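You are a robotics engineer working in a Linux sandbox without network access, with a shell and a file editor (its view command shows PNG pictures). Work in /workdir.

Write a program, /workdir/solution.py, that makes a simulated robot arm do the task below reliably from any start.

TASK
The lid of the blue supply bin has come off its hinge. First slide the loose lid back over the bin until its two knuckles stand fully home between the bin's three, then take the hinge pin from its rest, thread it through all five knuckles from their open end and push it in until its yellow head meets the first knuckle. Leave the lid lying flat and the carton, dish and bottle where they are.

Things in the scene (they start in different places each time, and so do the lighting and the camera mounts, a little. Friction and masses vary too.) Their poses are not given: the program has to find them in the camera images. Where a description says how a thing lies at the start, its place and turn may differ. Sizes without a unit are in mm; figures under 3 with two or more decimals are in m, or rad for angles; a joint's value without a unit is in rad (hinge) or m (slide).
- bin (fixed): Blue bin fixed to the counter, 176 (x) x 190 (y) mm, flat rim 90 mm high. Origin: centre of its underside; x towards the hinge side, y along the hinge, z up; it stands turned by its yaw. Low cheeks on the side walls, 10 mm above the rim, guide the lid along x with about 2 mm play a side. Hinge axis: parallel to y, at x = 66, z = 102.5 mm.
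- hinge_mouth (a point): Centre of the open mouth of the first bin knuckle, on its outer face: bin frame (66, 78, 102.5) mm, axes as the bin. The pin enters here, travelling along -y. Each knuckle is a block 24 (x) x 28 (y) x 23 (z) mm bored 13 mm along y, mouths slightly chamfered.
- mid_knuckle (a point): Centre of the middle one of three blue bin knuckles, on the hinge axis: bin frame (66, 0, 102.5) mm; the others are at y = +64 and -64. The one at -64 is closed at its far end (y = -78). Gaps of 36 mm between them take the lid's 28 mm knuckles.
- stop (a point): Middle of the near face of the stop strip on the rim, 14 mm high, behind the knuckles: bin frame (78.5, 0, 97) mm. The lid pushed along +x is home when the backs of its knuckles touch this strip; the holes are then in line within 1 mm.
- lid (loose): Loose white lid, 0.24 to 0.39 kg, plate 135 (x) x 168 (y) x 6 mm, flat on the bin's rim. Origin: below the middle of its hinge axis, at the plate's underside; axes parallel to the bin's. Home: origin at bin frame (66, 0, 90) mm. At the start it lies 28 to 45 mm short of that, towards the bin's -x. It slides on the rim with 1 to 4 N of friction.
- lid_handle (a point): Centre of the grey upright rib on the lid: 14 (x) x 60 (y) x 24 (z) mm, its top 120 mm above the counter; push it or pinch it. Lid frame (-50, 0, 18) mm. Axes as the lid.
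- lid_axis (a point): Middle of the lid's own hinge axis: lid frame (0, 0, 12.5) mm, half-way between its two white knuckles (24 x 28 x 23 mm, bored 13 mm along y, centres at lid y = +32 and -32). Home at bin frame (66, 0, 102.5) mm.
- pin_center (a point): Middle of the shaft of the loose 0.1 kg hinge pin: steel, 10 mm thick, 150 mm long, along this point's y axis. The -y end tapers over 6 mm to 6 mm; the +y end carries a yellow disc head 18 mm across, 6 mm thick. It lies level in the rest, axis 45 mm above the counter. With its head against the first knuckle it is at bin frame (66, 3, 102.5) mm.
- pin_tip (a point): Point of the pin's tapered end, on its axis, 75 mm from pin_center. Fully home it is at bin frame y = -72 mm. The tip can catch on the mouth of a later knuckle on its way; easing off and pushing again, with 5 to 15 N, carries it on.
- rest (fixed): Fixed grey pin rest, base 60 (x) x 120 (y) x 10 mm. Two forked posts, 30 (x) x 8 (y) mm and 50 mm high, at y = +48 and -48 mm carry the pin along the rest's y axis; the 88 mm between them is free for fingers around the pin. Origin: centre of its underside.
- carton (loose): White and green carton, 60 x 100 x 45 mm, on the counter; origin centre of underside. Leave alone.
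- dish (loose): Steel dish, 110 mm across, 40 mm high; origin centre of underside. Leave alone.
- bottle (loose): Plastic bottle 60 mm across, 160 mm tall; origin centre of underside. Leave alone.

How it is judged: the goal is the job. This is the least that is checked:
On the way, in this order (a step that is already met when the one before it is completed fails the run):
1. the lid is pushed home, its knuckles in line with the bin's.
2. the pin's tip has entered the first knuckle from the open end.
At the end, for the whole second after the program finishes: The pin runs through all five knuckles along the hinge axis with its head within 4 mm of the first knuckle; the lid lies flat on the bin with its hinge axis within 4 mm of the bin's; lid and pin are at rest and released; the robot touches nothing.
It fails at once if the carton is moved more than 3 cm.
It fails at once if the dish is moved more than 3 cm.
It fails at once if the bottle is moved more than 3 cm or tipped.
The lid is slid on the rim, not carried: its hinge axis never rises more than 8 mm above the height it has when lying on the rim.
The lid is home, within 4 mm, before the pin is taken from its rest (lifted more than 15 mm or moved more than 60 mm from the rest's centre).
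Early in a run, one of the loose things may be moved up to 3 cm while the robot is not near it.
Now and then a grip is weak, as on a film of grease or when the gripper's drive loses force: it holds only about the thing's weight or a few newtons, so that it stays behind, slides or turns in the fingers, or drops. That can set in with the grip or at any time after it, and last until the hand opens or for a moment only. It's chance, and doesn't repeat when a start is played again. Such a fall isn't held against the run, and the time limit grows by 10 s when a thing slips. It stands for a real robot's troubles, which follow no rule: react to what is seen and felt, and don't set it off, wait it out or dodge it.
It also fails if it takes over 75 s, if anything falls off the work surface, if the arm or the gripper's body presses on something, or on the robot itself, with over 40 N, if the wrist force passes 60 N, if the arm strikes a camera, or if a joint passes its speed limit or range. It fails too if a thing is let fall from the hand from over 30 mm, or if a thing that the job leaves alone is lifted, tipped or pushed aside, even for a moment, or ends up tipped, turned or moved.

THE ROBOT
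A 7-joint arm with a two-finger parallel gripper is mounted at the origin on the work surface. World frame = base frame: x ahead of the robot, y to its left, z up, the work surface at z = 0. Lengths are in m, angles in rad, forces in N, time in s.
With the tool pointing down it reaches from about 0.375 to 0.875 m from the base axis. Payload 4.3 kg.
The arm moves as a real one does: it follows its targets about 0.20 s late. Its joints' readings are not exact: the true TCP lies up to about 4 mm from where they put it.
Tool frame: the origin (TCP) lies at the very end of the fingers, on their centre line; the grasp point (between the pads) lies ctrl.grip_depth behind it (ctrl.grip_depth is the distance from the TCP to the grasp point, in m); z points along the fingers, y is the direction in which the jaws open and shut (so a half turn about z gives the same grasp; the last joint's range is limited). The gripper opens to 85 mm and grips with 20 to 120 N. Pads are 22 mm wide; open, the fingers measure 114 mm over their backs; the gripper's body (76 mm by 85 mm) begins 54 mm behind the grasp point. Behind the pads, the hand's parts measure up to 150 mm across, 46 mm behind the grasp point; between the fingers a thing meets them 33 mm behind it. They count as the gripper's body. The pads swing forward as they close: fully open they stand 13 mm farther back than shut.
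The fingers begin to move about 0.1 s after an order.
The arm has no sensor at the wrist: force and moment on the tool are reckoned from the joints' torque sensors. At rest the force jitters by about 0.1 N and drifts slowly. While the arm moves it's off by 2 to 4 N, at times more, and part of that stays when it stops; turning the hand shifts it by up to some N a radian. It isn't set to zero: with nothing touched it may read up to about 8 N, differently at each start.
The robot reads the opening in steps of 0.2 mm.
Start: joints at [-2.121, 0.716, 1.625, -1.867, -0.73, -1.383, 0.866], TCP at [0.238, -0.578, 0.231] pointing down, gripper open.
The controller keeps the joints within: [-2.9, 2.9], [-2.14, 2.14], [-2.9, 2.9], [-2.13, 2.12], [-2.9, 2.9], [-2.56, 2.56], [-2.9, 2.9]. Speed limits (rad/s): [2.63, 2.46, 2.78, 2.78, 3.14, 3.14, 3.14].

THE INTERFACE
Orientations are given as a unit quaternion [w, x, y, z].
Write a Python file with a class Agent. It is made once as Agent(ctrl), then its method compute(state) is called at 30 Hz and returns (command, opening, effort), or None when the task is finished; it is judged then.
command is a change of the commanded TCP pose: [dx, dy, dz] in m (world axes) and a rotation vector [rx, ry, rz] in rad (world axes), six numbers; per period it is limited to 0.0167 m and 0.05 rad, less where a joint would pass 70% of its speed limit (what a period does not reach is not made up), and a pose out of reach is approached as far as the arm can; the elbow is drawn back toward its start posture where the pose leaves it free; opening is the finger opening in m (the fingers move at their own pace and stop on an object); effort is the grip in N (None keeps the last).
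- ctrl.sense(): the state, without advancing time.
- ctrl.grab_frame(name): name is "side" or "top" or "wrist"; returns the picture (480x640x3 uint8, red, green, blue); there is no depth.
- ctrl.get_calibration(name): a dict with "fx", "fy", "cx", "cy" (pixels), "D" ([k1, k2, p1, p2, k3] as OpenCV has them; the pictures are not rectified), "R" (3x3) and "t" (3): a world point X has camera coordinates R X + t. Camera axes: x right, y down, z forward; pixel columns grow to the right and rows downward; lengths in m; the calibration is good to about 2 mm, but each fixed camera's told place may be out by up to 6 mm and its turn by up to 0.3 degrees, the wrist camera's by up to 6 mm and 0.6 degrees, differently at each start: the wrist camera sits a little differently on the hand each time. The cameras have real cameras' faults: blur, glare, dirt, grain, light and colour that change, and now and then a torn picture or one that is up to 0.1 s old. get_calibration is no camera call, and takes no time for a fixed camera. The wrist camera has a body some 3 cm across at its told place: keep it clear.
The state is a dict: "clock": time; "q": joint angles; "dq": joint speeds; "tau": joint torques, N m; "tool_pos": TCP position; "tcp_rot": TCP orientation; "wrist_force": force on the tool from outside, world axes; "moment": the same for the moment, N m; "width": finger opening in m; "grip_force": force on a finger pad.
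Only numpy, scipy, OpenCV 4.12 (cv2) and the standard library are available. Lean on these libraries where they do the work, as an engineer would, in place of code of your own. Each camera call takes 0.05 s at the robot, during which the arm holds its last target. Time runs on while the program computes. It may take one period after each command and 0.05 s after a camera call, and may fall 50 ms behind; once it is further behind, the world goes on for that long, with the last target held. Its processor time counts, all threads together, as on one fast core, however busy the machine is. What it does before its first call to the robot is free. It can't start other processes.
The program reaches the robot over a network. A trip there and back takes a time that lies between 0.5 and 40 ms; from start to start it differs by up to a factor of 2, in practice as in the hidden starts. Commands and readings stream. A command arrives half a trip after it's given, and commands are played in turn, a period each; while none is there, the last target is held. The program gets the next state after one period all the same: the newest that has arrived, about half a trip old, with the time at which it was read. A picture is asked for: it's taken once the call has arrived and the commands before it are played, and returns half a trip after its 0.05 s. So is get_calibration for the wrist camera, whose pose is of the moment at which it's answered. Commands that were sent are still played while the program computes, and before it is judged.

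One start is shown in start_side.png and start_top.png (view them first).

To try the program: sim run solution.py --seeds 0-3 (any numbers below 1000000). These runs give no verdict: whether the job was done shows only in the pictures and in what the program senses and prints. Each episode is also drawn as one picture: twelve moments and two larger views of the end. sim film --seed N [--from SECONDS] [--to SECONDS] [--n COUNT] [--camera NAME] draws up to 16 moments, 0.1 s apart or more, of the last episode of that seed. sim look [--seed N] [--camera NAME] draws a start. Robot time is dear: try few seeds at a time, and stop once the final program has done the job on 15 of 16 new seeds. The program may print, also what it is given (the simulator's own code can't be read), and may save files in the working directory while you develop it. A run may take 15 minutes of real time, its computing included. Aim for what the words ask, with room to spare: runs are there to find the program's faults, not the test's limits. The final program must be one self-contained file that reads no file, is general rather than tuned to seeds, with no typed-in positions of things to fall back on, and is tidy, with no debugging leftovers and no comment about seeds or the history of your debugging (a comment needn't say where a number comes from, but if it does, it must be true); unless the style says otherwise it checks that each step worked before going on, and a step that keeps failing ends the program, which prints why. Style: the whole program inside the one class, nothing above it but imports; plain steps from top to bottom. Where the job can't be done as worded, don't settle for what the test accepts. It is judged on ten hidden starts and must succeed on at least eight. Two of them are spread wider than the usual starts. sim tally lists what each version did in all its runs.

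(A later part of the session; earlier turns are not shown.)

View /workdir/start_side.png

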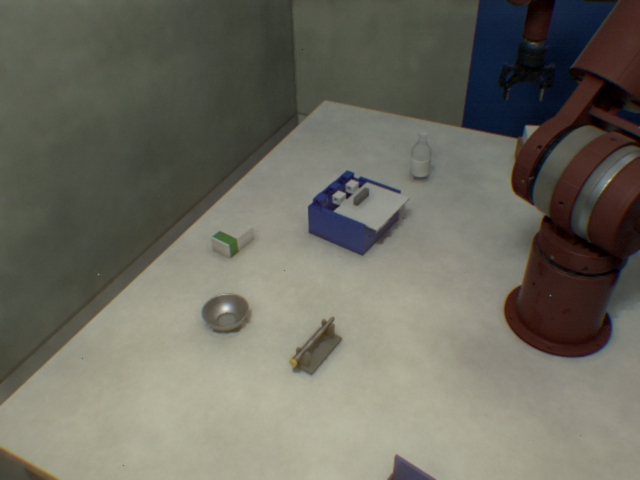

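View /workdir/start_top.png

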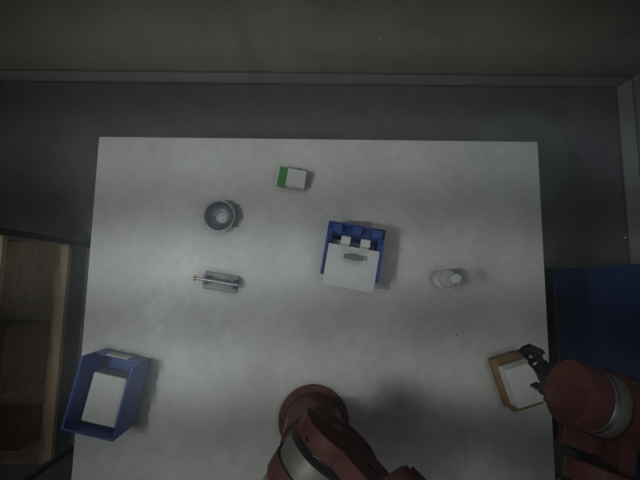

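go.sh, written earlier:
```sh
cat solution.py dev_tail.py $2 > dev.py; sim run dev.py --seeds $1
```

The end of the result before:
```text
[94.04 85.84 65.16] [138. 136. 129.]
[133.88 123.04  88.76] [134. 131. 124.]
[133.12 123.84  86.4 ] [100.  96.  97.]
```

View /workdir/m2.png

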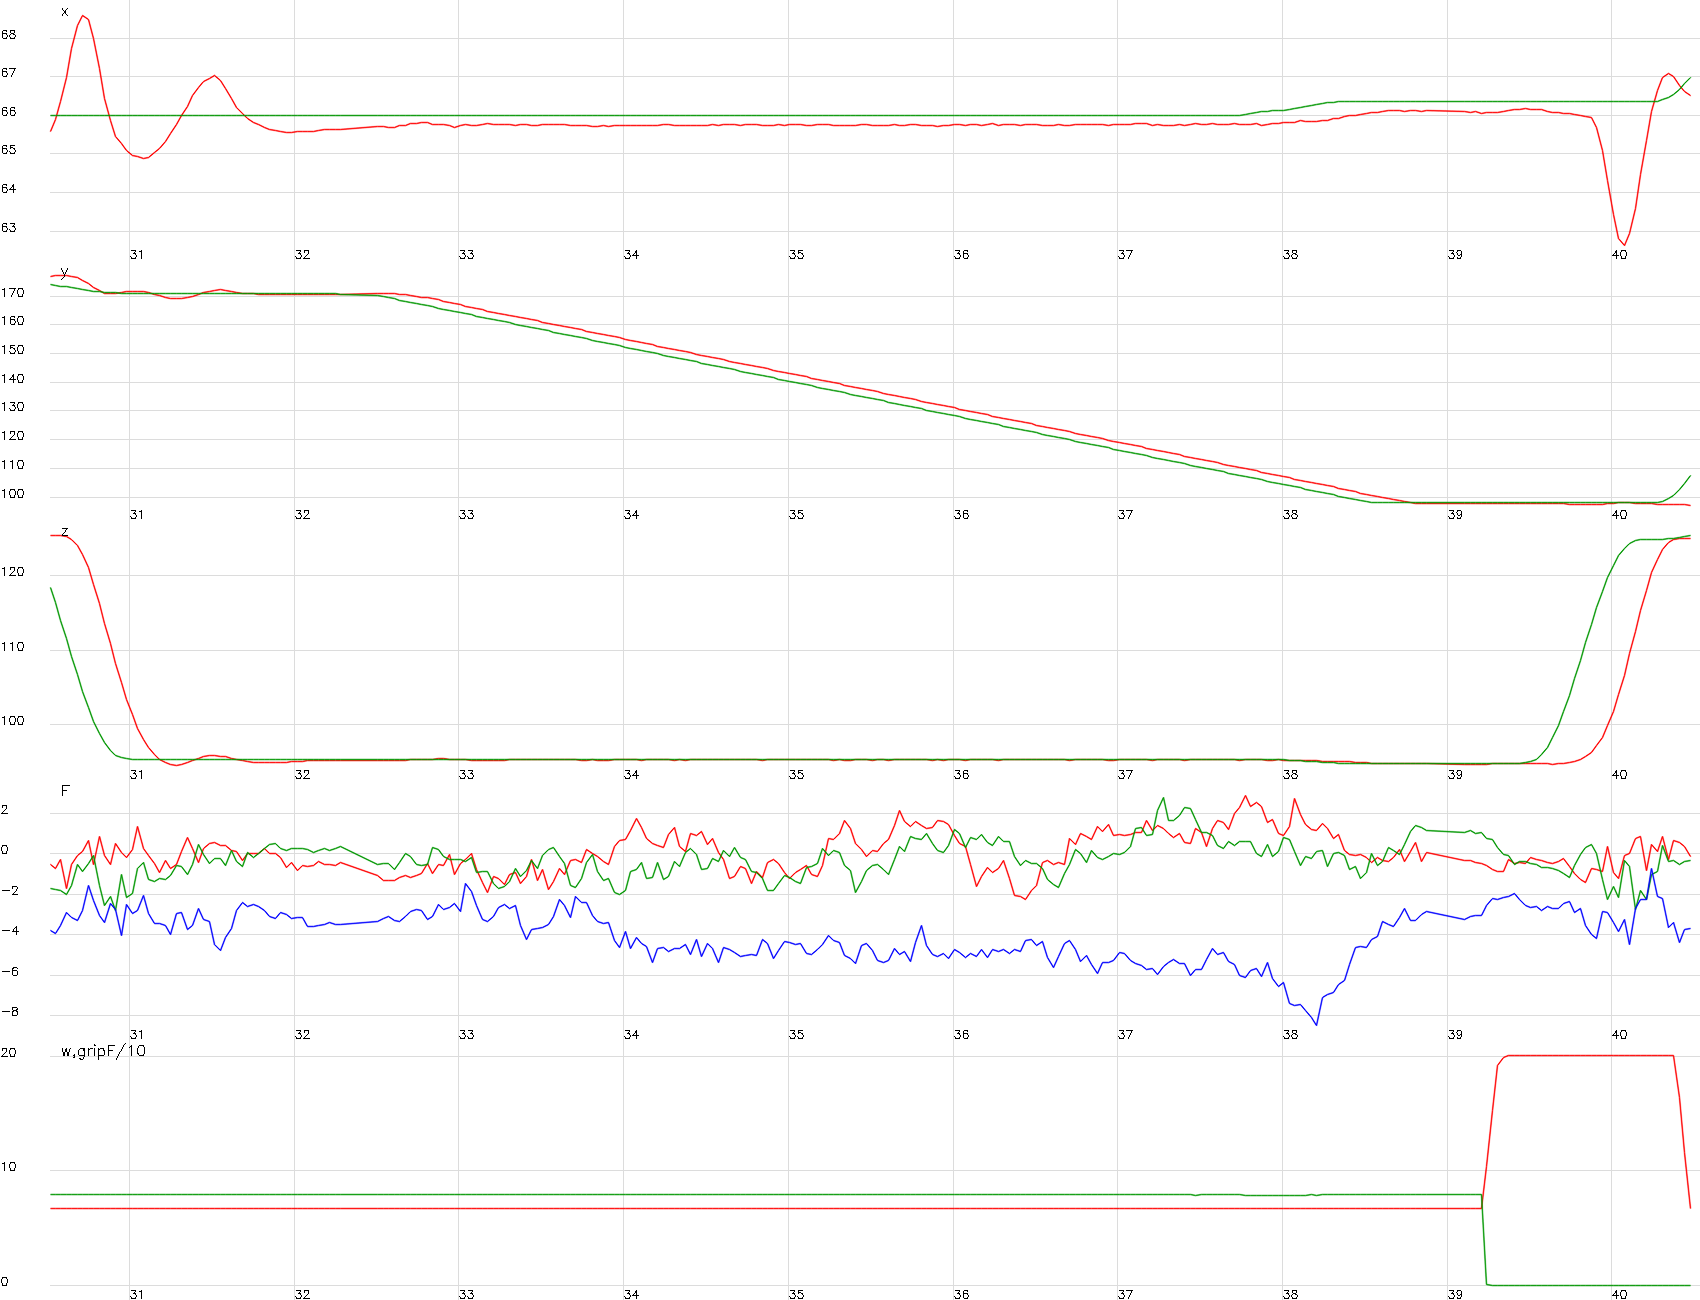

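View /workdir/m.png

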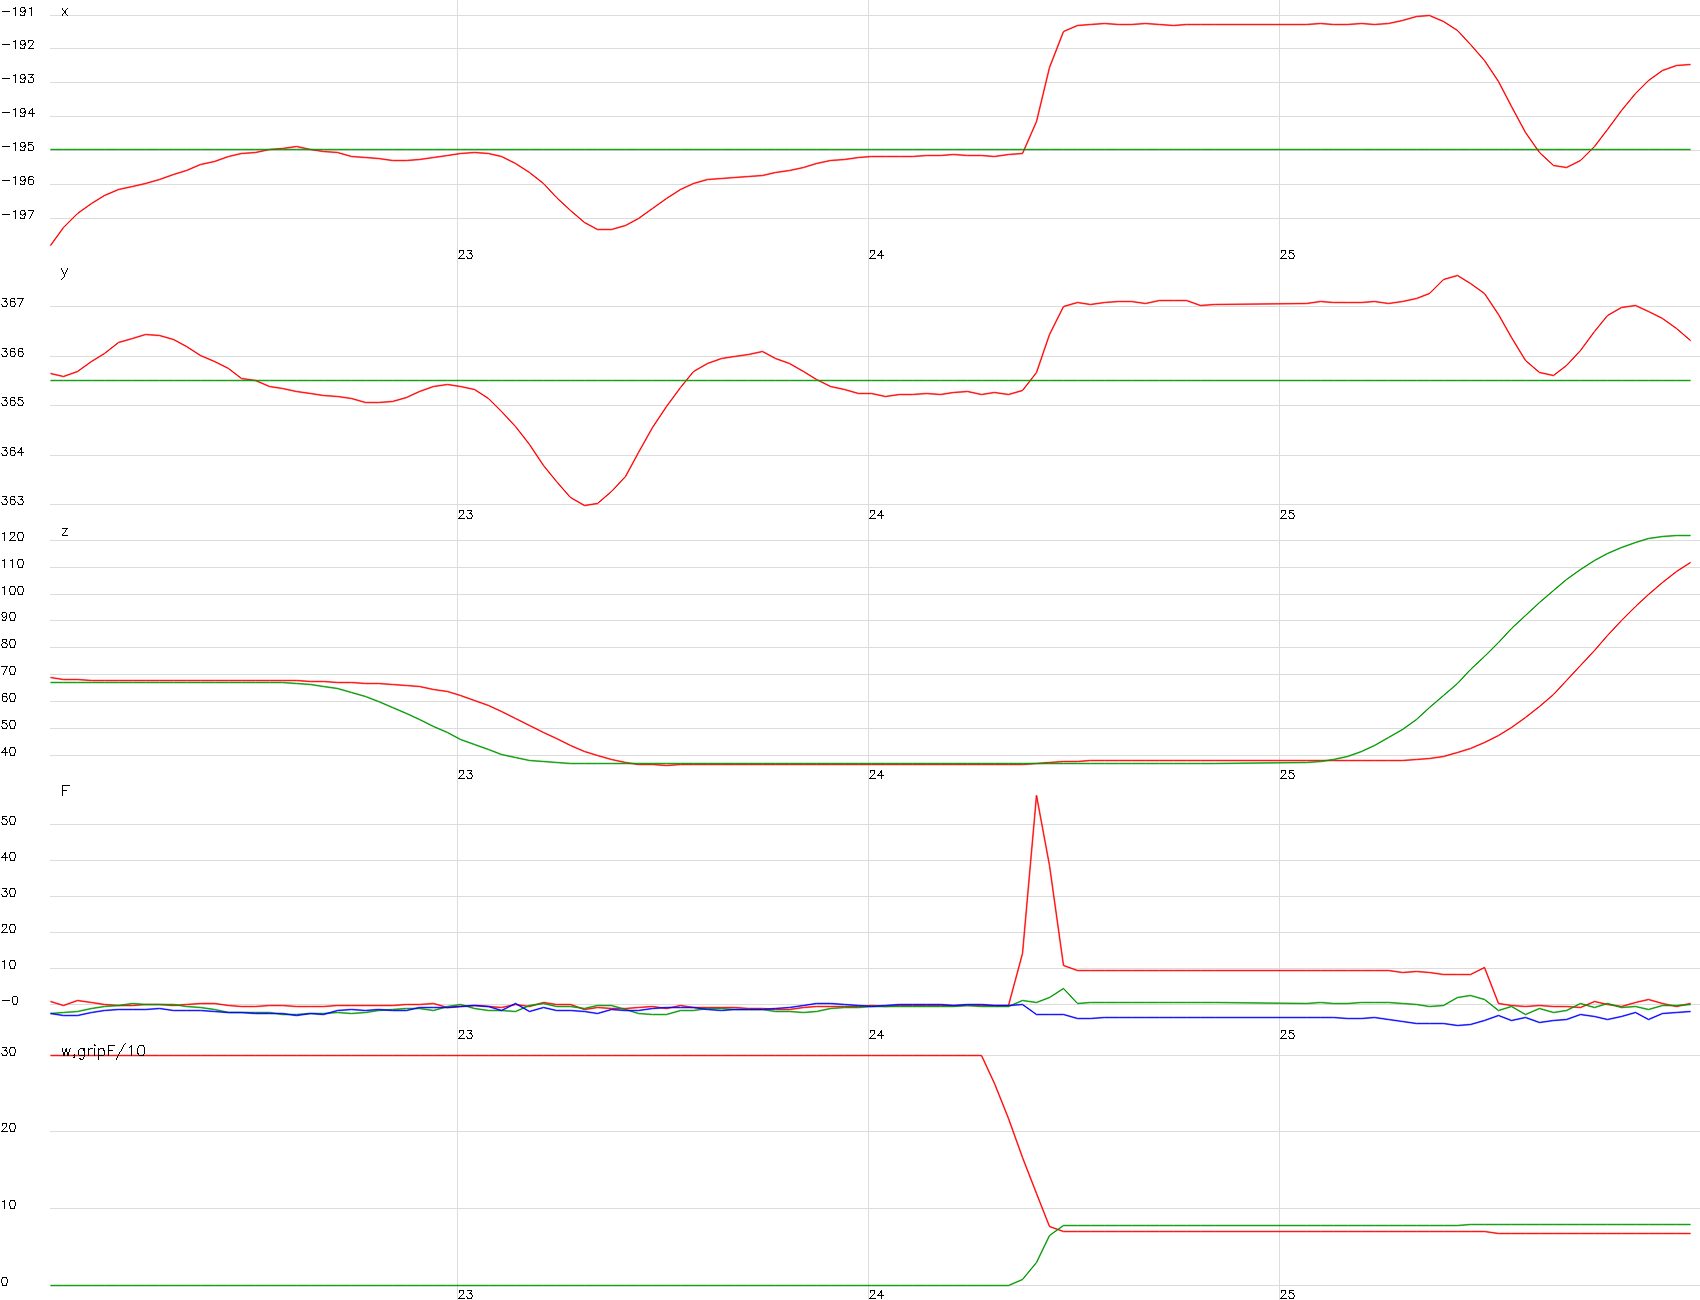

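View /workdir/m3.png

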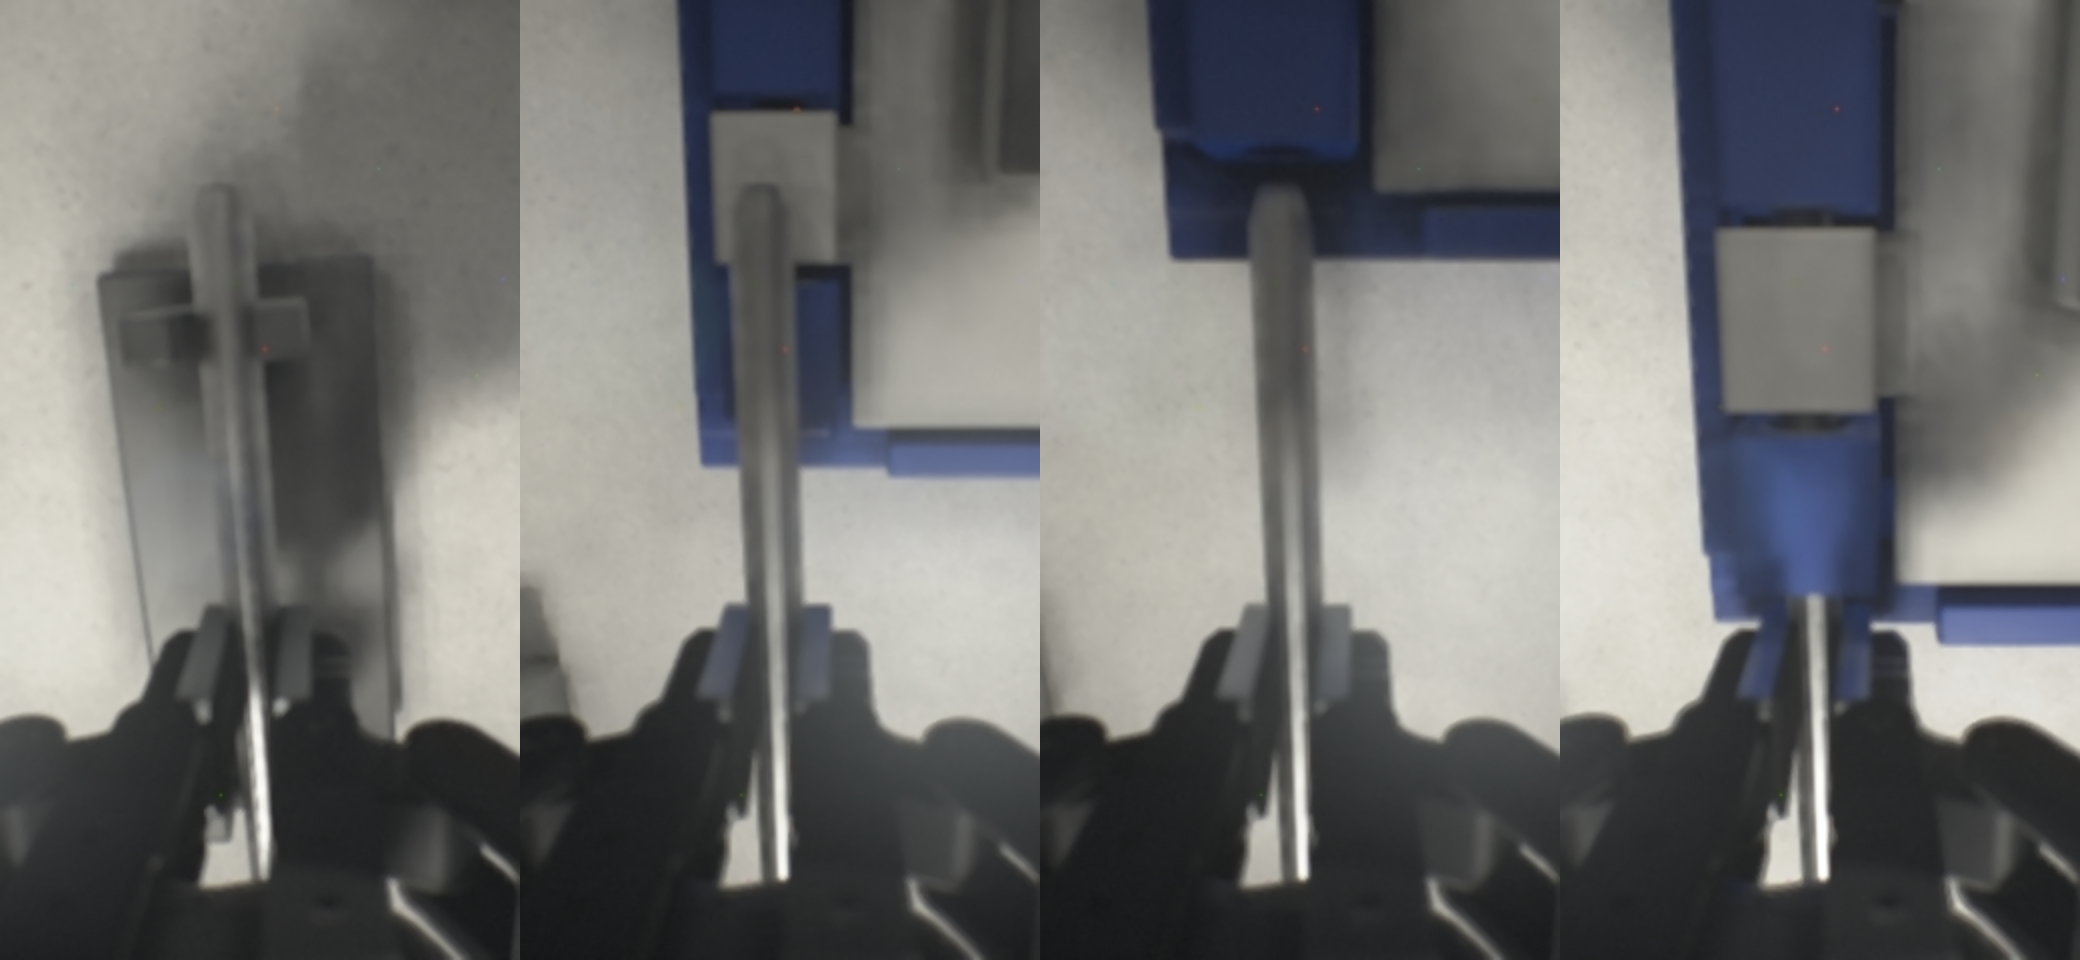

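```bash
cd /workdir; cat > off2.py <<'E'
import pickle,glob,cv2,numpy as np,time
from solution import Agent
from ld import load
np.set_printoptions(precision=4,suppress=True,linewidth=170)
class C:
    def grab_frame(s,n): return s.f[2]
    def get_calibration(s,n): return s.f[3]
sets=[]
for f in sorted(glob.glob('d/p_*')):
    fr,_=pickle.load(open(f,'rb'));c=C();a=Agent(c);a.state={'clock':0};a.note=lambda *x:0
    def V(i): c.f=fr[i];return a.look(fr[i][1])
    a.bin=a.blue_outline(V(0),3);V(2)
    try: next(a.survey_bin())
    except StopIteration: pass
    sets.append((a,a.find_head(V(1),.045),[V(7),V(8)]))
fr,_=load('6762');a=Agent(None);a.mount=fr[5][5];sets.append((a,np.array([.465,.379,.045]),[dict(fr[i][3],image=fr[i][2].astype('f4')) for i in (4,5)]))
tiles=[];yt=[]
def yel(v):
    image=cv2.GaussianBlur(v["image"],(0,0),.8);co=image[::8,::8].reshape(-1,3);l=co.sum(1);image=image/np.median(co[l>=np.percentile(l,60)],axis=0)
    w=image[...,:2].mean(2);return image,(w-image[...,2])/(w+.25)
for a,h,vs in sets:
  for v in vs:
    hh=a.find_head(v,.045,h,.08);h0,_=a.find_shaft([v],hh,np.arange(-np.pi,np.pi,.008),[0.])
    grey=np.log(cv2.GaussianBlur(v["image"].mean(2),(0,0),.7)+10);T=h0+np.arange(-.08,.08,.002);out=[]
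    def strip(t,ch,S=np.arange(.008,.146,.002),O=np.arange(-.008,.0081,.0004)):
        return a.sample(ch,a.project(v,hh+S[:,None,None]*a.direction(t,0)+O[:,None]*a.direction(t+np.pi/2,0)))
    G=np.array([np.tanh(np.gradient(strip(t,grey),axis=1)/.03) for t in T])
    for sc in ((G.mean(1)**2).sum(1),(abs(G).mean(1)**2).sum(1)): out.append(T[sc.argmax()])
    print(hh,np.degrees([h0]+out))
    s=strip(out[0],v['image'].mean(2),np.arange(-.015,.17,.0002),np.arange(-.02,.02,.0002));s=cv2.cvtColor(cv2.normalize(s,None,0,255,cv2.NORM_MINMAX).astype('u1'),cv2.COLOR_GRAY2BGR);s[::8,[75,125]]=(0,0,255);tiles.append(s)
    u=a.project(v,hh).astype(int);im,y=yel(v);print('   ',y[u[1],u[0]],im[u[1],u[0]]);yt.append(np.vstack([cv2.resize(np.clip(k[u[1]-25:u[1]+25,u[0]-25:u[0]+25],0,255).astype('u1'),(200,200)) for k in (v['image'][...,::-1],np.dstack([y*600]*3))]))
cv2.imwrite('m.png',np.vstack([np.hstack(tiles),np.hstack(yt)]))
v=dict(image=fr[16][2].astype('f4'));im,y=yel(v);print(y[205:235:3,280:330:4].round(2),im[222,300])
E
python3 off2.py
```

View /workdir/m.png

```text
[0.4648 0.3798 0.045 ] [-87.41   -86.2641 -86.2641]
    0.24496514 [1.0645 0.9802 0.7106]
[0.465  0.3796 0.045 ] [-87.8684 -86.1495 -86.1495]
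    0.18339002 [1.202  1.1317 0.907 ]
[0.3552 0.3329 0.045 ] [-60.8248 -62.6582 -60.8248]
    0.31266055 [0.9389 0.9056 0.5557]
[0.3554 0.3329 0.045 ] [-62.6582 -62.6582 -62.7728]
    0.30073276 [1.0047 0.9739 0.6166]
[0.5763 0.3469 0.045 ] [-81.9096 -81.1075 -81.2221]
    0.30395415 [1.1188 0.984  0.6558]
[0.576  0.3477 0.045 ] [-81.9096 -81.1075 -81.2221]
    0.31792185 [1.0958 0.9689 0.6247]
[0.4641 0.379  0.045 ] [-86.9517 -86.3787 -86.4933]
    0.28026998 [1.0178 0.9291 0.6305]
[0.4651 0.3789 0.045 ] [-89.7019 -86.3787 -86.3787]
    0.2368312 [1.1132 1.0312 0.7591]
[[ 0.01  0.01  0.    0.01  0.02  0.01  0.01 -0.   -0.    0.    0.    0.    0.  ]
 [ 0.01  0.01  0.01  0.01  0.02  0.01  0.01  0.    0.    0.    0.    0.   -0.  ]
 [ 0.01  0.01  0.02  0.03  0.02  0.02  0.01  0.01  0.02  0.02  0.01  0.    0.  ]
 [ 0.01  0.03  0.08  0.08  0.05  0.03  0.03  0.03  0.04  0.06  0.04  0.    0.  ]
 [ 0.01  0.08  0.14  0.13  0.1   0.07  0.08  0.07  0.09  0.1   0.08  0.01  0.  ]
 [ 0.01  0.1   0.2   0.2   0.17  0.15  0.13  0.13  0.14  0.14  0.11  0.01  0.  ]
 [ 0.01  0.11  0.22  0.23  0.21  0.19  0.17  0.16  0.16  0.15  0.1   0.01 -0.  ]
 [ 0.01  0.08  0.22  0.23  0.22  0.21  0.19  0.17  0.15  0.13  0.07  0.   -0.01]
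 [ 0.01  0.04  0.14  0.2   0.21  0.2   0.18  0.16  0.12  0.08  0.03 -0.   -0.01]
 [ 0.01  0.01  0.04  0.08  0.1   0.1   0.1   0.07  0.04  0.01 -0.   -0.01 -0.01]] [0.6157 0.5662 0.439 ]
```

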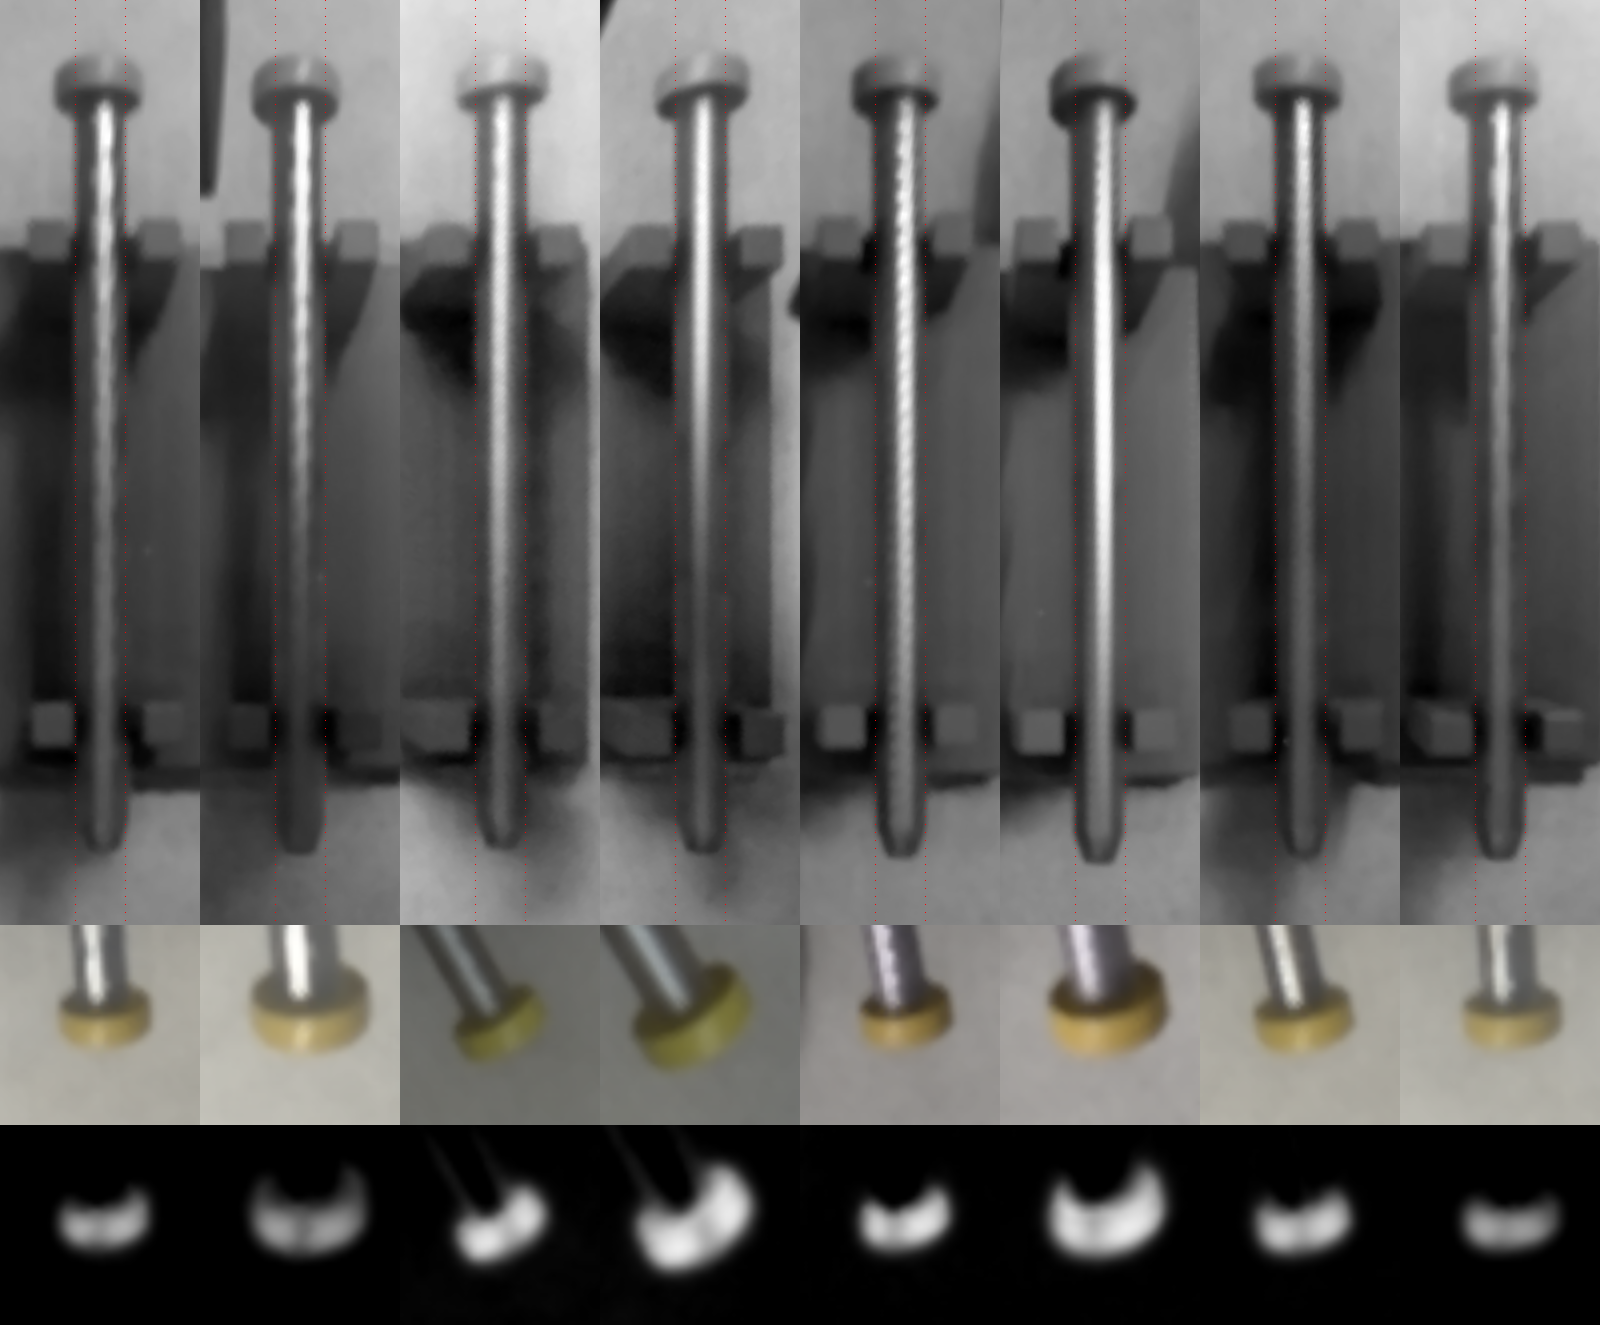

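```bash
cd /workdir; python3 - <<'E'
s=open('solution.py').read()
a=s.index("    # ------------------------------------------------------------------ the job")
b=s.index("    # ------------------------------------------------------------------ frames")
job='''    # ------------------------------------------------------------------ the job

    def job(self):
        tool_x = self.measured_rotation().apply([1, 0, 0])
        self.pose = np.r_[self.state["tool_pos"], np.arctan2(tool_x[1], tool_x[0]), 0.0]
        lid = yield from self.find_bin()
        yield from self.close_lid(lid)
        for _ in range(4):
            pin = yield from self.find_pin()
            yield from self.pick_pin(*pin)
            if (yield from self.start_pin()) and (yield from self.push_pin_home()):
                print("Done: the lid is home and the pin is through all five knuckles.")
                return
        raise RuntimeError("the pin could not be brought into the hinge in four tries")

    def find_bin(self):
        """Finds the bin from above, then in two wrist views a quarter turn apart, which also
        calibrate the wrist camera. Returns the lid's pose."""
        for _ in range(5):
            rough = self.blue_outline(self.look("top"), gap=3)
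            if rough is not None:
                break
            yield from self.wait(0.2)
        else:
            raise RuntimeError("there is no bin in the top picture")
        self.bin = rough
        yield from self.move(self.over_bin(0.070, self.CAMERA_AHEAD - 0.035, 0.24))
        first = yield from self.survey_bin([])
        yield from self.move(self.over_bin(0.065 - self.CAMERA_AHEAD, 0.013, 0.21, turn=0))
        second = yield from self.survey_bin([first])
        self.surveys = [first, second]
        return second["lid"]

    def close_lid(self, lid):
        """Pushes the lid's rib with shut fingers until the lid meets the stop."""
        along = self.bin_axis(0)
        home = self.HINGE_X + self.HANDLE_BACK - self.PAD_HALF_WIDTH
        for _ in range(3):
            self.opening = 0.0
            start = home + lid[0] - 0.011
            yield from self.move(self.over_bin(start, lid[1], 0.135, turn=0), settle=False)
            yield from self.move(self.over_bin(start, lid[1], 0.107, turn=0))
            self.tare()
            if not (yield from self.push(along, home - start - 0.003, speed=0.03, limit=12)):
                yield from self.push(along, 0.012, speed=0.005, limit=9)
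            self.note('lid stop', self.in_bin(self.state["tool_pos"]))
            yield from self.shift(-0.006 * along, duration=0.35)
            yield from self.move(self.over_bin(0.062 - self.CAMERA_AHEAD, 0, 0.20, turn=0))
            self.opening = 0.085
            lid = (yield from self.survey_bin(self.surveys))["lid"]
            if abs(lid[0]) + 0.032 * abs(lid[2]) < 0.0018:
                return
        raise RuntimeError("the lid does not go home")

    def find_pin(self):
        """Finds the pin, in its rest or wherever it fell, from two wrist views. Returns the
        centre of its head and the heading and pitch from there to its tip."""
        self.opening = 0.085
        for _ in range(4):
            head = yield from self.spot_head()
            yield from self.move(self.viewpoint(head, self.bin[3] - np.pi / 2, aside=0.03))
            first = self.sight_pin(head, within=0.15)
            if first is None:
                continue
            eye, head, heading = first
            aside = (eye - head) @ self.direction(heading + np.pi / 2, 0)
            yield from self.move(self.viewpoint(head, heading, aside - np.copysign(0.07, aside)))
            second = self.sight_pin(head, within=0.06)
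            if second is None:
                continue

            # Each view puts the pin in a plane through the camera; the two planes cross in its axis.
            normals = [np.cross(h - e, self.direction(a, 0)) for e, h, a in (first, second)]
            eye, seen, heading = second
            head = eye + (seen - eye) * ((first[0] - eye) @ normals[0]) / ((seen - eye) @ normals[0])
            axis = np.cross(*normals)
            axis *= np.sign(axis @ self.direction(heading, 0)) / np.linalg.norm(axis)
            pitch = np.arcsin(axis[2])
            self.note('pin', head, pitch, heading)
            if abs(pitch + 0.015) < 0.08:
                for height, slope in ((self.REST_Z, 0.0), (self.HEAD_RADIUS, -0.027)):
                    if abs(head[2] - height) < 0.009:
                        return self.on_level(eye, seen, height), heading, slope
            if abs(pitch) < 0.6 and 0 < head[2] < 0.14:
                return head, np.arctan2(axis[1], axis[0]), pitch
        raise RuntimeError("the pin cannot be made out in the wrist pictures")

    def spot_head(self):
        """Rough place of the pin's head, from whichever camera sees it."""
        yield from self.shift(max(0.0, 0.17 - self.pose[2]) * self.UP)
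        for x, y in ((0.05, 0.20), (-0.10, 0.30), (0.10, 0.05), (0.0, 0.45)):
            for name in ("side", "side", "wrist", "top"):
                head = self.find_head(self.look(name), self.REST_Z)
                if head is not None:
                    return head
            yield from self.move(self.over_bin(x, y, 0.30))
        raise RuntimeError("no camera sees the pin's head")

    def pick_pin(self, head, heading, pitch):
        """Grips the pin at its balance point and lifts it."""
        hold = head + (self.HEAD_TO_TIP - self.HOLD_FROM_TIP) * self.direction(heading, pitch)
        grip = self.hand(hold, heading, pitch)
        down = self.rotation(grip).apply([0, 0, 1])
        grip[:3] += self.HOLD_DEPTH * down
        self.opening, self.effort = 0.028, 20.0
        yield from self.move(grip - np.r_[0.035 * down, 0, 0], settle=False)
        if abs(hold[2] - self.REST_Z) < 1e-6:
            yield from self.move(grip, fine=True, duration=1.0)
        else:   # it lies on something: feel for that, and stay just above it
            yield from self.move(grip - np.r_[0.007 * down, 0, 0], fine=True, duration=1.0)
            self.tare()
            if (yield from self.push(down, 0.0085, speed=0.0035, limit=4)):
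                yield from self.shift(-0.0005 * down, duration=0.2)
            yield from self.wait(0.3)
        for self.opening in np.linspace(0.017, 0.004, 15):
            yield np.zeros(6)
        self.opening, self.effort = 0.0, 60.0
        yield from self.wait(0.35)
        self.depth = (self.state["tool_pos"] - hold) @ down
        self.side_bias = np.zeros(2)
        error, _ = self.head_error()
        self.side_bias = self.side_bias if error is None else error
        self.note('grip', self.depth, self.state['width'], self.state['grip_force'], self.side_bias)
        yield from self.shift(max(0.125 - self.pose[2], 0.05) * self.UP)

    def start_pin(self):
        """Threads the held pin into the first knuckles and lets go. False if it slipped."""
        level = self.HINGE_Z - self.depth
        if not self.holding():
            return False
        self.note('lifted', self.head_error()[0])
        yield from self.move(self.over_bin(self.HINGE_X, 0.068 + self.HOLD_FROM_TIP, level + 0.04))
        if not self.holding():
            return False
        ahead, aside = yield from self.check_hinge()
        self.note('hover', ahead, aside, *self.head_error(), self.state['width'], self.state['grip_force'])
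        x = self.HINGE_X
        mouth = self.MOUTH_Y + ahead
        yield from self.move(self.over_bin(x, mouth + 0.012, level + 0.028), settle=False)
        yield from self.move(self.over_bin(x, mouth + 0.008, level), fine=True, duration=0.9)
        self.note('standoff', self.head_error()[0])
        self.look("wrist")
        inward = -self.bin_axis(1)
        end = self.MOUTH_Y + self.PAD_HALF_WIDTH + 0.008
        self.tare()
        for _ in range(4):
            left = self.in_bin(self.pose[:3])[1] - end
            if not (yield from self.push(inward, left, speed=0.015, limit=8, give=True)):
                break
            self.note('caught', self.in_bin(self.state["tool_pos"]))
            yield from self.shift(-0.004 * inward)
            yield from self.wait(0.3)
        else:
            raise RuntimeError("the pin does not go in")
        yield from self.wait(0.3)
        self.note('in', self.in_bin(self.state["tool_pos"]) - [x, end, level], self.force() - self.zero, self.head_error()[0])
        self.opening = 0.022
        yield from self.wait(0.3)
        yield from self.shift(0.03 * self.UP)
        return True

    def push_pin_home(self):
        """Pushes on the pin's head with shut fingers. False if the pin is not in the hinge."""
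        inward = -self.bin_axis(1)
        home = self.MOUTH_Y + self.HEAD_THICKNESS / 2
        contact = self.HEAD_THICKNESS / 2 + self.PAD_HALF_WIDTH
        expected = self.in_bin(self.pose[:3])[1] + self.HEAD_TO_TIP - self.HOLD_FROM_TIP
        for _ in range(4):
            self.opening = 0.0
            yield from self.move(self.over_bin(self.HINGE_X, expected + 0.035, 0.125))
            near = self.in_world([self.HINGE_X, expected, self.HINGE_Z])
            head = self.find_head(self.look("wrist"), near[2], near=near, within=0.05)
            if head is None:
                return False
            x, y, _ = self.in_bin(head)
            self.note('head', x, y)
            if y < home + 0.0025:
                yield from self.shift(0.05 * self.UP)
                yield from self.wait(0.3)
                return True
            start = y + contact + 0.009
            yield from self.move(self.over_bin((x + self.HINGE_X) / 2, start, self.RIM_Z + 0.0065))
            self.tare()
            caught = yield from self.push(inward, start - home - contact - 0.004, speed=0.018, limit=10)
            for _ in range(5):
                if caught:
                    yield from self.shift(-0.004 * inward)
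                    yield from self.wait(0.2)
                left = self.in_bin(self.pose[:3])[1] - home - contact
                caught = yield from self.push(inward, left + 0.008, speed=0.007, limit=10)
                expected = self.in_bin(self.state["tool_pos"])[1] - contact
                self.note('pushed', self.in_bin(self.state["tool_pos"]), caught)
                if expected < home + 0.003:
                    break
            yield from self.shift(-0.008 * inward, duration=0.4)
        raise RuntimeError("the pin does not go all the way in")

    def holding(self):
        return 0.004 < self.state["width"] < 0.014

    def note(self, *a):
        pass

'''
s=s[:a]+job+s[b:]
s=s.replace('''    PIN_LENGTH, PIN_RADIUS, HEAD_THICKNESS, REST_Z = 0.150, 0.005, 0.006, 0.045
''','''    HEAD_RADIUS, HEAD_THICKNESS, REST_Z = 0.009, 0.006, 0.045
    HEAD_TO_TIP = 0.155         # from where the cameras see the middle of the head
''').replace("HOLD_DEPTH = 0.008 ","HOLD_DEPTH = 0.0075")
s=s.replace('''        self.bin = np.zeros(4)              # x, y, z, yaw, as the arm's readings have them
''','''        self.bin = np.zeros(4)              # x, y, z, yaw, as the arm's readings have them
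        self.surveys = []                   # the wrist views that calibrate the camera
        self.zero = np.zeros(3)             # force reading with nothing touched
        self.depth = self.HOLD_DEPTH        # of the fingertips below the held pin's axis
        self.side_bias = np.zeros(2)        # the side camera's error on the held pin, in pixels
''')
s=s.replace('''        place = (head + 0.03 * self.direction(heading, 0) + 0.125 * self.UP
                 + (aside + 0.013) * self.direction(heading + np.pi / 2, 0))
''','''        place = (head + 0.025 * self.direction(heading, 0) + 0.13 * self.UP
                 + (aside + 0.013) * self.direction(heading + np.pi / 2, 0))
''')
s=s.replace('''        yield from self.move(self.pose + np.r_[offset, 0, 0], settle=False, duration=duration)
''','''        if np.any(offset):
            yield from self.move(self.pose + np.r_[offset, 0, 0], settle=False, duration=duration)
''')
a=s.index("    def force(self");b=s.index("    # ------------------------------------------------------------------ cameras")
s=s[:a]+'''    def force(self, samples=2):
        return np.mean(list(self.forces)[-samples:], axis=0)

    def tare(self):
        self.zero = self.force(9)

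    def push(self, direction, distance, speed, limit, give=False):
        """Advances in a straight line; True if a force of `limit` stopped it, in which case the
        load is taken off at once. With `give` the hand yields to sideways forces."""
        count = max(1, round(distance / speed / self.DT))
        for _ in range(count):
            load = self.force() - self.zero
            if -load @ direction > limit:
                lead = (self.pose[:3] - self.state["tool_pos"]) @ direction
                yield self.step_to(self.pose - np.r_[direction * (lead + 0.001), 0, 0])
                return True
            step = direction * distance / count
            sideways = load - (load @ direction) * direction
            size = np.linalg.norm(sideways)
            if give and size > 3:
                step = step + sideways / size * min(size - 3, 6) * 0.0008 * self.DT
            yield self.step_to(self.pose + np.r_[step, 0, 0])
        return False

'''+s[b:]
a=s.index("    @staticmethod\n    def triangulate");b=s.index("    @staticmethod\n    def sample")
s=s[:a]+s[b:]
a=s.index("    def find_lid(")
s=s[:a]+'''    @staticmethod
    def turning_point(places, values):
        """The place at which the values step from low to high."""
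        low, high = np.percentile(values, [5, 95])
        return places[np.argmin(np.cumsum(values - (low + high) / 2))]

    def find_lid(self, view):
        """Rough x of the lid relative to home: where its plate's edge meets the blue rim."""
        slides = np.arange(-0.08, 0.02, 0.001)
        points = np.array([[self.HINGE_X - 0.016 + slide, y, self.LID_TOP_Z]
                           for y in (-0.08, -0.077, 0.077, 0.08) for slide in slides])
        blue = self.sample(self.blueness(view), self.project(view, self.in_world(points)))
        return self.turning_point(slides, np.minimum(blue, 0.3).reshape(4, -1).mean(0))

    def survey_bin(self, earlier):
        """Takes a wrist view of the whole bin and fits it together with the earlier ones."""
        spread = [0.01] * 3 + [0.005] * 3 + [0.02, 0.02, 0, 0.05]
        for _ in range(4):
            view = self.look("wrist")
            rough = None if earlier else self.blue_outline(view, gap=15)
            self.bin = self.bin if rough is None else rough
            view["lid"] = np.array([self.find_lid(view), 0, 0])
            reaches = (24, 14, 7, 3, 2.5) if len(earlier) == 1 else (10, 5, 2.5)
            if self.fit_bin([*earlier, view], spread, reaches):
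                return view
            yield from self.wait(0.2)
        raise RuntimeError("the bin's edges cannot be made out in the wrist picture")

    def check_hinge(self):
        """With the pin's tip held over the first knuckle, measures the bin again in the posture
        that will insert the pin. Returns how far ahead of the TCP the tip is."""
        for _ in range(3):
            view = self.look("wrist")
            view["lid"] = np.zeros(3)
            if self.fit_bin([view], [0] * 6 + [0.003, 0.003, 0, 0.001], (12, 6, 3)):
                break
            yield from self.wait(0.1)
        blue = self.blueness(view)
        def line(x, y):
            points = np.stack(np.broadcast_arrays(x, y, -self.depth), -1)
            return self.sample(blue, self.project(view, self.in_hand(points)))
        reach = self.HOLD_FROM_TIP + np.arange(-0.03, 0.014, 0.0003)
        ahead = self.turning_point(reach, line(reach, 0))
        ys = np.arange(0, 0.01, 0.0002)
        aside = (self.turning_point(ys, line(ahead - 0.01, ys)) - self.turning_point(ys, line(ahead - 0.01, -ys))) / 2
        return ahead, aside

    # ------------------------------------------------------------------ seeing the pin

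    def find_head(self, view, z, near=None, within=None):
        """The pin's yellow head, taken to lie at height z, or None."""
        image = cv2.GaussianBlur(view["image"], (0, 0), 0.8)
        coarse = image[::8, ::8].reshape(-1, 3)
        light = coarse.sum(1)
        red, green, blue = cv2.split(image / np.median(coarse[light >= np.percentile(light, 60)], axis=0))
        yellow = (np.minimum(red, green) - blue) / (green + 0.25)
        yellow[(green < 0.25) | (red > 1.4 * green) | (red < 0.85 * green)] = 0
        _, labels, stats, centres = cv2.connectedComponentsWithStats((yellow > 0.07).astype(np.uint8))
        best, best_score = None, 0.1
        for label in np.flatnonzero(stats[1:, cv2.CC_STAT_AREA] >= 6) + 1:
            place = self.unproject(view, centres[label], z)[0]
            if near is None:
                if place[0] < 0.15 or not 0.3 < np.hypot(*place[:2]) < 0.9:
                    continue
            elif np.linalg.norm(place - near) > within:
                continue
            left, top, width, height = stats[label, :4]
            box = np.s_[top:top + height, left:left + width]
            values = np.where(labels[box] == label, yellow[box], 0)
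            rows, columns = np.nonzero(values > 0.45 * values.max())
            pixel_size = np.linalg.norm(place - self.eye(view)) / view["K"][0, 0]
            score = np.median(values[rows, columns])
            if (score > best_score and len(rows) * pixel_size ** 2 > 40e-6
                    and max(np.ptp(rows), np.ptp(columns)) * pixel_size < 0.032):
                best_score = score
                best = self.unproject(view, [left + columns.mean(), top + rows.mean()], z)[0]
        return best

    def find_shaft(self, view, head):
        """The heading in which the shaft's edges and highlights run straight away from the head."""
        grey = np.log(cv2.GaussianBlur(view["image"].mean(2), (0, 0), 0.7) + 10)

        def best_of(headings, stride):
            along = np.arange(0.008, 0.146, stride)[:, None, None]
            across = np.arange(-0.008, 0.0081, 0.0008)[:, None]
            turns = headings[:, None, None]
            points = head + along * self.direction(turns, 0) + across * self.direction(turns + np.pi / 2, 0)
            slopes = np.tanh(np.diff(self.sample(grey, self.project(view, points)), axis=2) / 0.06)
            return headings[np.argmax(np.sum(slopes.mean(1) ** 2, axis=1))]

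        rough = best_of(np.arange(-np.pi, np.pi, 0.015), 0.006)
        return best_of(rough + np.arange(-0.04, 0.04, 0.001), 0.002)

    def sight_pin(self, near, within):
        """The wrist camera's place and, as if the pin lay level at the height of `near`, its head
        and heading; or None."""
        for _ in range(2):
            view = self.look("wrist")
            head = self.find_head(view, near[2], near, within)
            if head is not None:
                return self.eye(view), head, self.find_shaft(view, head)
        return None

    def head_error(self):
        """How many pixels the side camera sees the held pin's head from where it should be (None
        if it sees no head), and the pixels per m of a shift along the tool's x and z."""
        view = self.look("side")
        head = np.array([self.HOLD_FROM_TIP - self.HEAD_TO_TIP, 0, -self.depth])
        places = self.in_hand(head + [[0, 0, 0], [0.001, 0, 0], [0, 0, 0.001]])
        pixels = self.project(view, places)
        seen = self.find_head(view, places[0, 2], near=places[0], within=0.15)
        error = None if seen is None else self.project(view, seen) - pixels[0] - self.side_bias
        return error, (pixels[1:] - pixels[0]) / 0.001
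'''
s=s.replace('''    def in_bin(self, point):''','''    def in_hand(self, points):
        """World places of points given in the tool's frame."""
        return self.measured_rotation().apply(points) + self.state["tool_pos"]

    def in_bin(self, point):''')
open('solution.py','w').write(s)
E
sed -i 's/if not isinstance(x, str) else x/if not isinstance(x, str) and x is not None else x/; s/np.round(x, 4)/np.round(x, 4).ravel()/' dev_tail.py
sh go.sh 1-3
```

```text
seed 1: ran (41.58 s, 0.89 s of it while the program computed)
  peaks (forces smoothed over 0.04 s; joint_speed as a share of its limit): {'wrist_N': 22.83, 'joint_speed': 0.66}
  printed:
    d/r_1799215095446142548.pkl
    4.7 fit [0.8838] [0.1908] [-0.0029 -0.0035 -0.0013  0.      0.     -0.0004] [ 0.5956 -0.0251  0.      0.2024] [-0.0401  0.0003  0.0006]
    8.5 fit [0.8521] [0.2308] [-0.0032 -0.0041 -0.0013 -0.0034  0.0017  0.0007] [ 0.5925 -0.0278  0.      0.2032] [-0.0403  0.0005  0.0012]
    14.3 lid stop [-0.001   0.0007  0.1083]
    16.7 fit [0.8548] [0.253] [-0.0033 -0.0384  0.081   0.0017  0.0014  0.0001] [ 0.5931 -0.0322  0.      0.2916] [ 0.     -0.0011 -0.0022]
    21.9 pin [0.3432 0.3318 0.0482] [0.0158] [-1.0076]
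    25.4 grip [0.0079] [0.0076] [58.5094] [ 0.1337 -1.6537]
    26.6 lifted [ 0.0065 -0.9865]
    30.2 fit [0.3884] [0.3057] [-0.0033 -0.0384  0.081   0.0017  0.0014  0.0001] [ 0.593  -0.0321  0.      0.292 ] [0. 0. 0.]
    30.5 fit [0.3967] [0.2455] [-0.0033 -0.0384  0.081   0.0017  0.0014  0.0001] [ 0.5932 -0.0327  0.      0.2915] [ 0.  0. -0.]
    30.8 fit [0.3967] [0.2405] [-0.0033 -0.0384  0.081   0.0017  0.0014  0.0001] [ 0.5931 -0.0325  0.      0.2915] [ 0.  0. -0.]
    31.0 hover [0.0863] [0.0012] [ 1.1935 -0.192 ] [  84.4754 -276.2027   23.8339  339.1908] [0.0074] [59.227]
    33.8 standoff [ 1.7434 -0.5336]
    34.8 caught [0.0657 0.1651 0.0945]
    36.3 caught [0.0657 0.165  0.0945]
    37.8 caught [0.0658 0.1649 0.0946]
    39.3 caught [0.0656 0.1649 0.0945]
    Stopped: the pin does not go in
seed 2: ran (40.33 s, 0.88 s of it while the program computed)
  peaks (forces smoothed over 0.04 s; joint_speed as a share of its limit): {'wrist_N': 29.72, 'joint_speed': 0.61}
  printed:
    d/r_1799215095448406120.pkl
    4.3 fit [0.8656] [0.1627] [-0.0076  0.0048  0.001  -0.0001 -0.0004  0.0009] [ 0.5923 -0.0828  0.     -0.1809] [-0.0347  0.0008 -0.0011]
    8.1 fit [0.9383] [0.232] [-0.0002  0.0096  0.0024 -0.0013  0.0037  0.0035] [ 0.5922 -0.0854  0.     -0.1808] [-0.0348  0.0006  0.0001]
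    13.6 lid stop [-0.0007  0.0009  0.1079]
    16.1 fit [0.9031] [0.2607] [ 0.0017 -0.0325  0.0912  0.0054  0.0028  0.0024] [ 0.5902 -0.0897  0.     -0.0836] [ 0.0003 -0.0004 -0.0028]
    21.5 pin [0.4568 0.3832 0.0452] [-0.] [-1.4096]
    25.0 grip [0.0074] [0.0076] [58.012] [-5.3891 -2.869 ]
    26.2 lifted [ 1.4075 -0.8734]
    28.7 fit [0.3659] [0.1346] [ 0.0017 -0.0325  0.0912  0.0054  0.0028  0.0024] [ 0.5903 -0.0886  0.     -0.0838] [ 0.  0. -0.]
    29.0 fit [0.374] [0.1637] [ 0.0017 -0.0325  0.0912  0.0054  0.0028  0.0024] [ 0.5902 -0.0892  0.     -0.084 ] [0. 0. 0.]
    29.3 fit [0.374] [0.1938] [ 0.0017 -0.0325  0.0912  0.0054  0.0028  0.0024] [ 0.5903 -0.0887  0.     -0.0841] [ 0.  0. -0.]
    29.6 hover [0.0881] [-0.002] [3.0233 1.2874] [ 235.0072 -210.4981   18.1967  325.4282] [0.0072] [62.9423]
    32.6 standoff [2.9303 0.8435]
    33.5 caught [0.0658 0.1666 0.095 ]
    35.0 caught [0.0672 0.1662 0.0959]
    36.6 caught [0.0658 0.1662 0.0954]
    38.1 caught [0.0673 0.1662 0.0959]
    Stopped: the pin does not go in
seed 3: ran (61.99 s, 0.77 s of it while the program computed)
  peaks (forces smoothed over 0.04 s; joint_speed as a share of its limit): {'wrist_N': 20.32, 'joint_speed': 0.71}
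  printed:
    d/r_1799215095446160888.pkl
    4.3 fit [0.7581] [0.1052] [-0.002   0.003   0.0008 -0.0002  0.0002 -0.0011] [ 0.5556 -0.0729  0.      0.039 ] [-0.041  -0.     -0.0075]
    8.1 fit [0.8479] [0.2165] [-0.0027  0.0007  0.0002 -0.0008 -0.0003 -0.0013] [ 0.5543 -0.0727  0.      0.0391] [-0.0373  0.0001 -0.0004]
    13.4 lid stop [-0.0005  0.0003  0.1077]
    15.8 fit [0.8632] [0.2892] [ 0.0029 -0.0587  0.1326  0.0091 -0.0001 -0.0022] [ 0.5527 -0.0791  0.      0.1836] [ 0.0005  0.0003 -0.0021]
    21.3 pin [0.5617 0.3518 0.0432] [0.0044] [-1.2746]
    25.9 grip [0.0074] [0.0079] [58.1998] [-1.5349 -4.7185]
    27.0 lifted [ 2.2421 -0.9339]
    29.0 fit [0.614] [0.2319] [ 0.0029 -0.0587  0.1326  0.0091 -0.0001 -0.0022] [ 0.5525 -0.0779  0.      0.1838] [0.     0.0003 0.0013]
    29.0 hover [0.0827] [0.0007] [2.1465 0.8182] [ 131.2228 -249.7275    7.8749  340.3267] [0.0072] [61.6213]
    31.4 standoff [2.5796 0.3724]
    36.0 caught [0.0621 0.1062 0.0948]
    37.6 caught [0.0612 0.1019 0.0972]
    39.4 in [-0.0052 -0.0025  0.0044] [-9.0855  5.9734 -0.3055] [0.9274 0.8128]
    47.8 pin [ 0.6509  0.1991 -0.0283] [-0.0398] [-1.9906]
    52.1 pin [ 0.6505  0.1988 -0.028 ] [-0.0515] [-1.9926]
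    56.5 pin [ 0.6506  0.1987 -0.0279] [-0.0515] [-1.9916]
    60.4 pin [ 0.6503  0.1986 -0.0269] [-0.04] [-1.9886]
    Stopped: the pin cannot be made out in the wrist pictures
seed 1 drawn, picture: /workdir/pics/film_10_1.png
seed 2 drawn, picture: /workdir/pics/film_10_2.png
seed 3 drawn, picture: /workdir/pics/film_10_3.png
3 run
```

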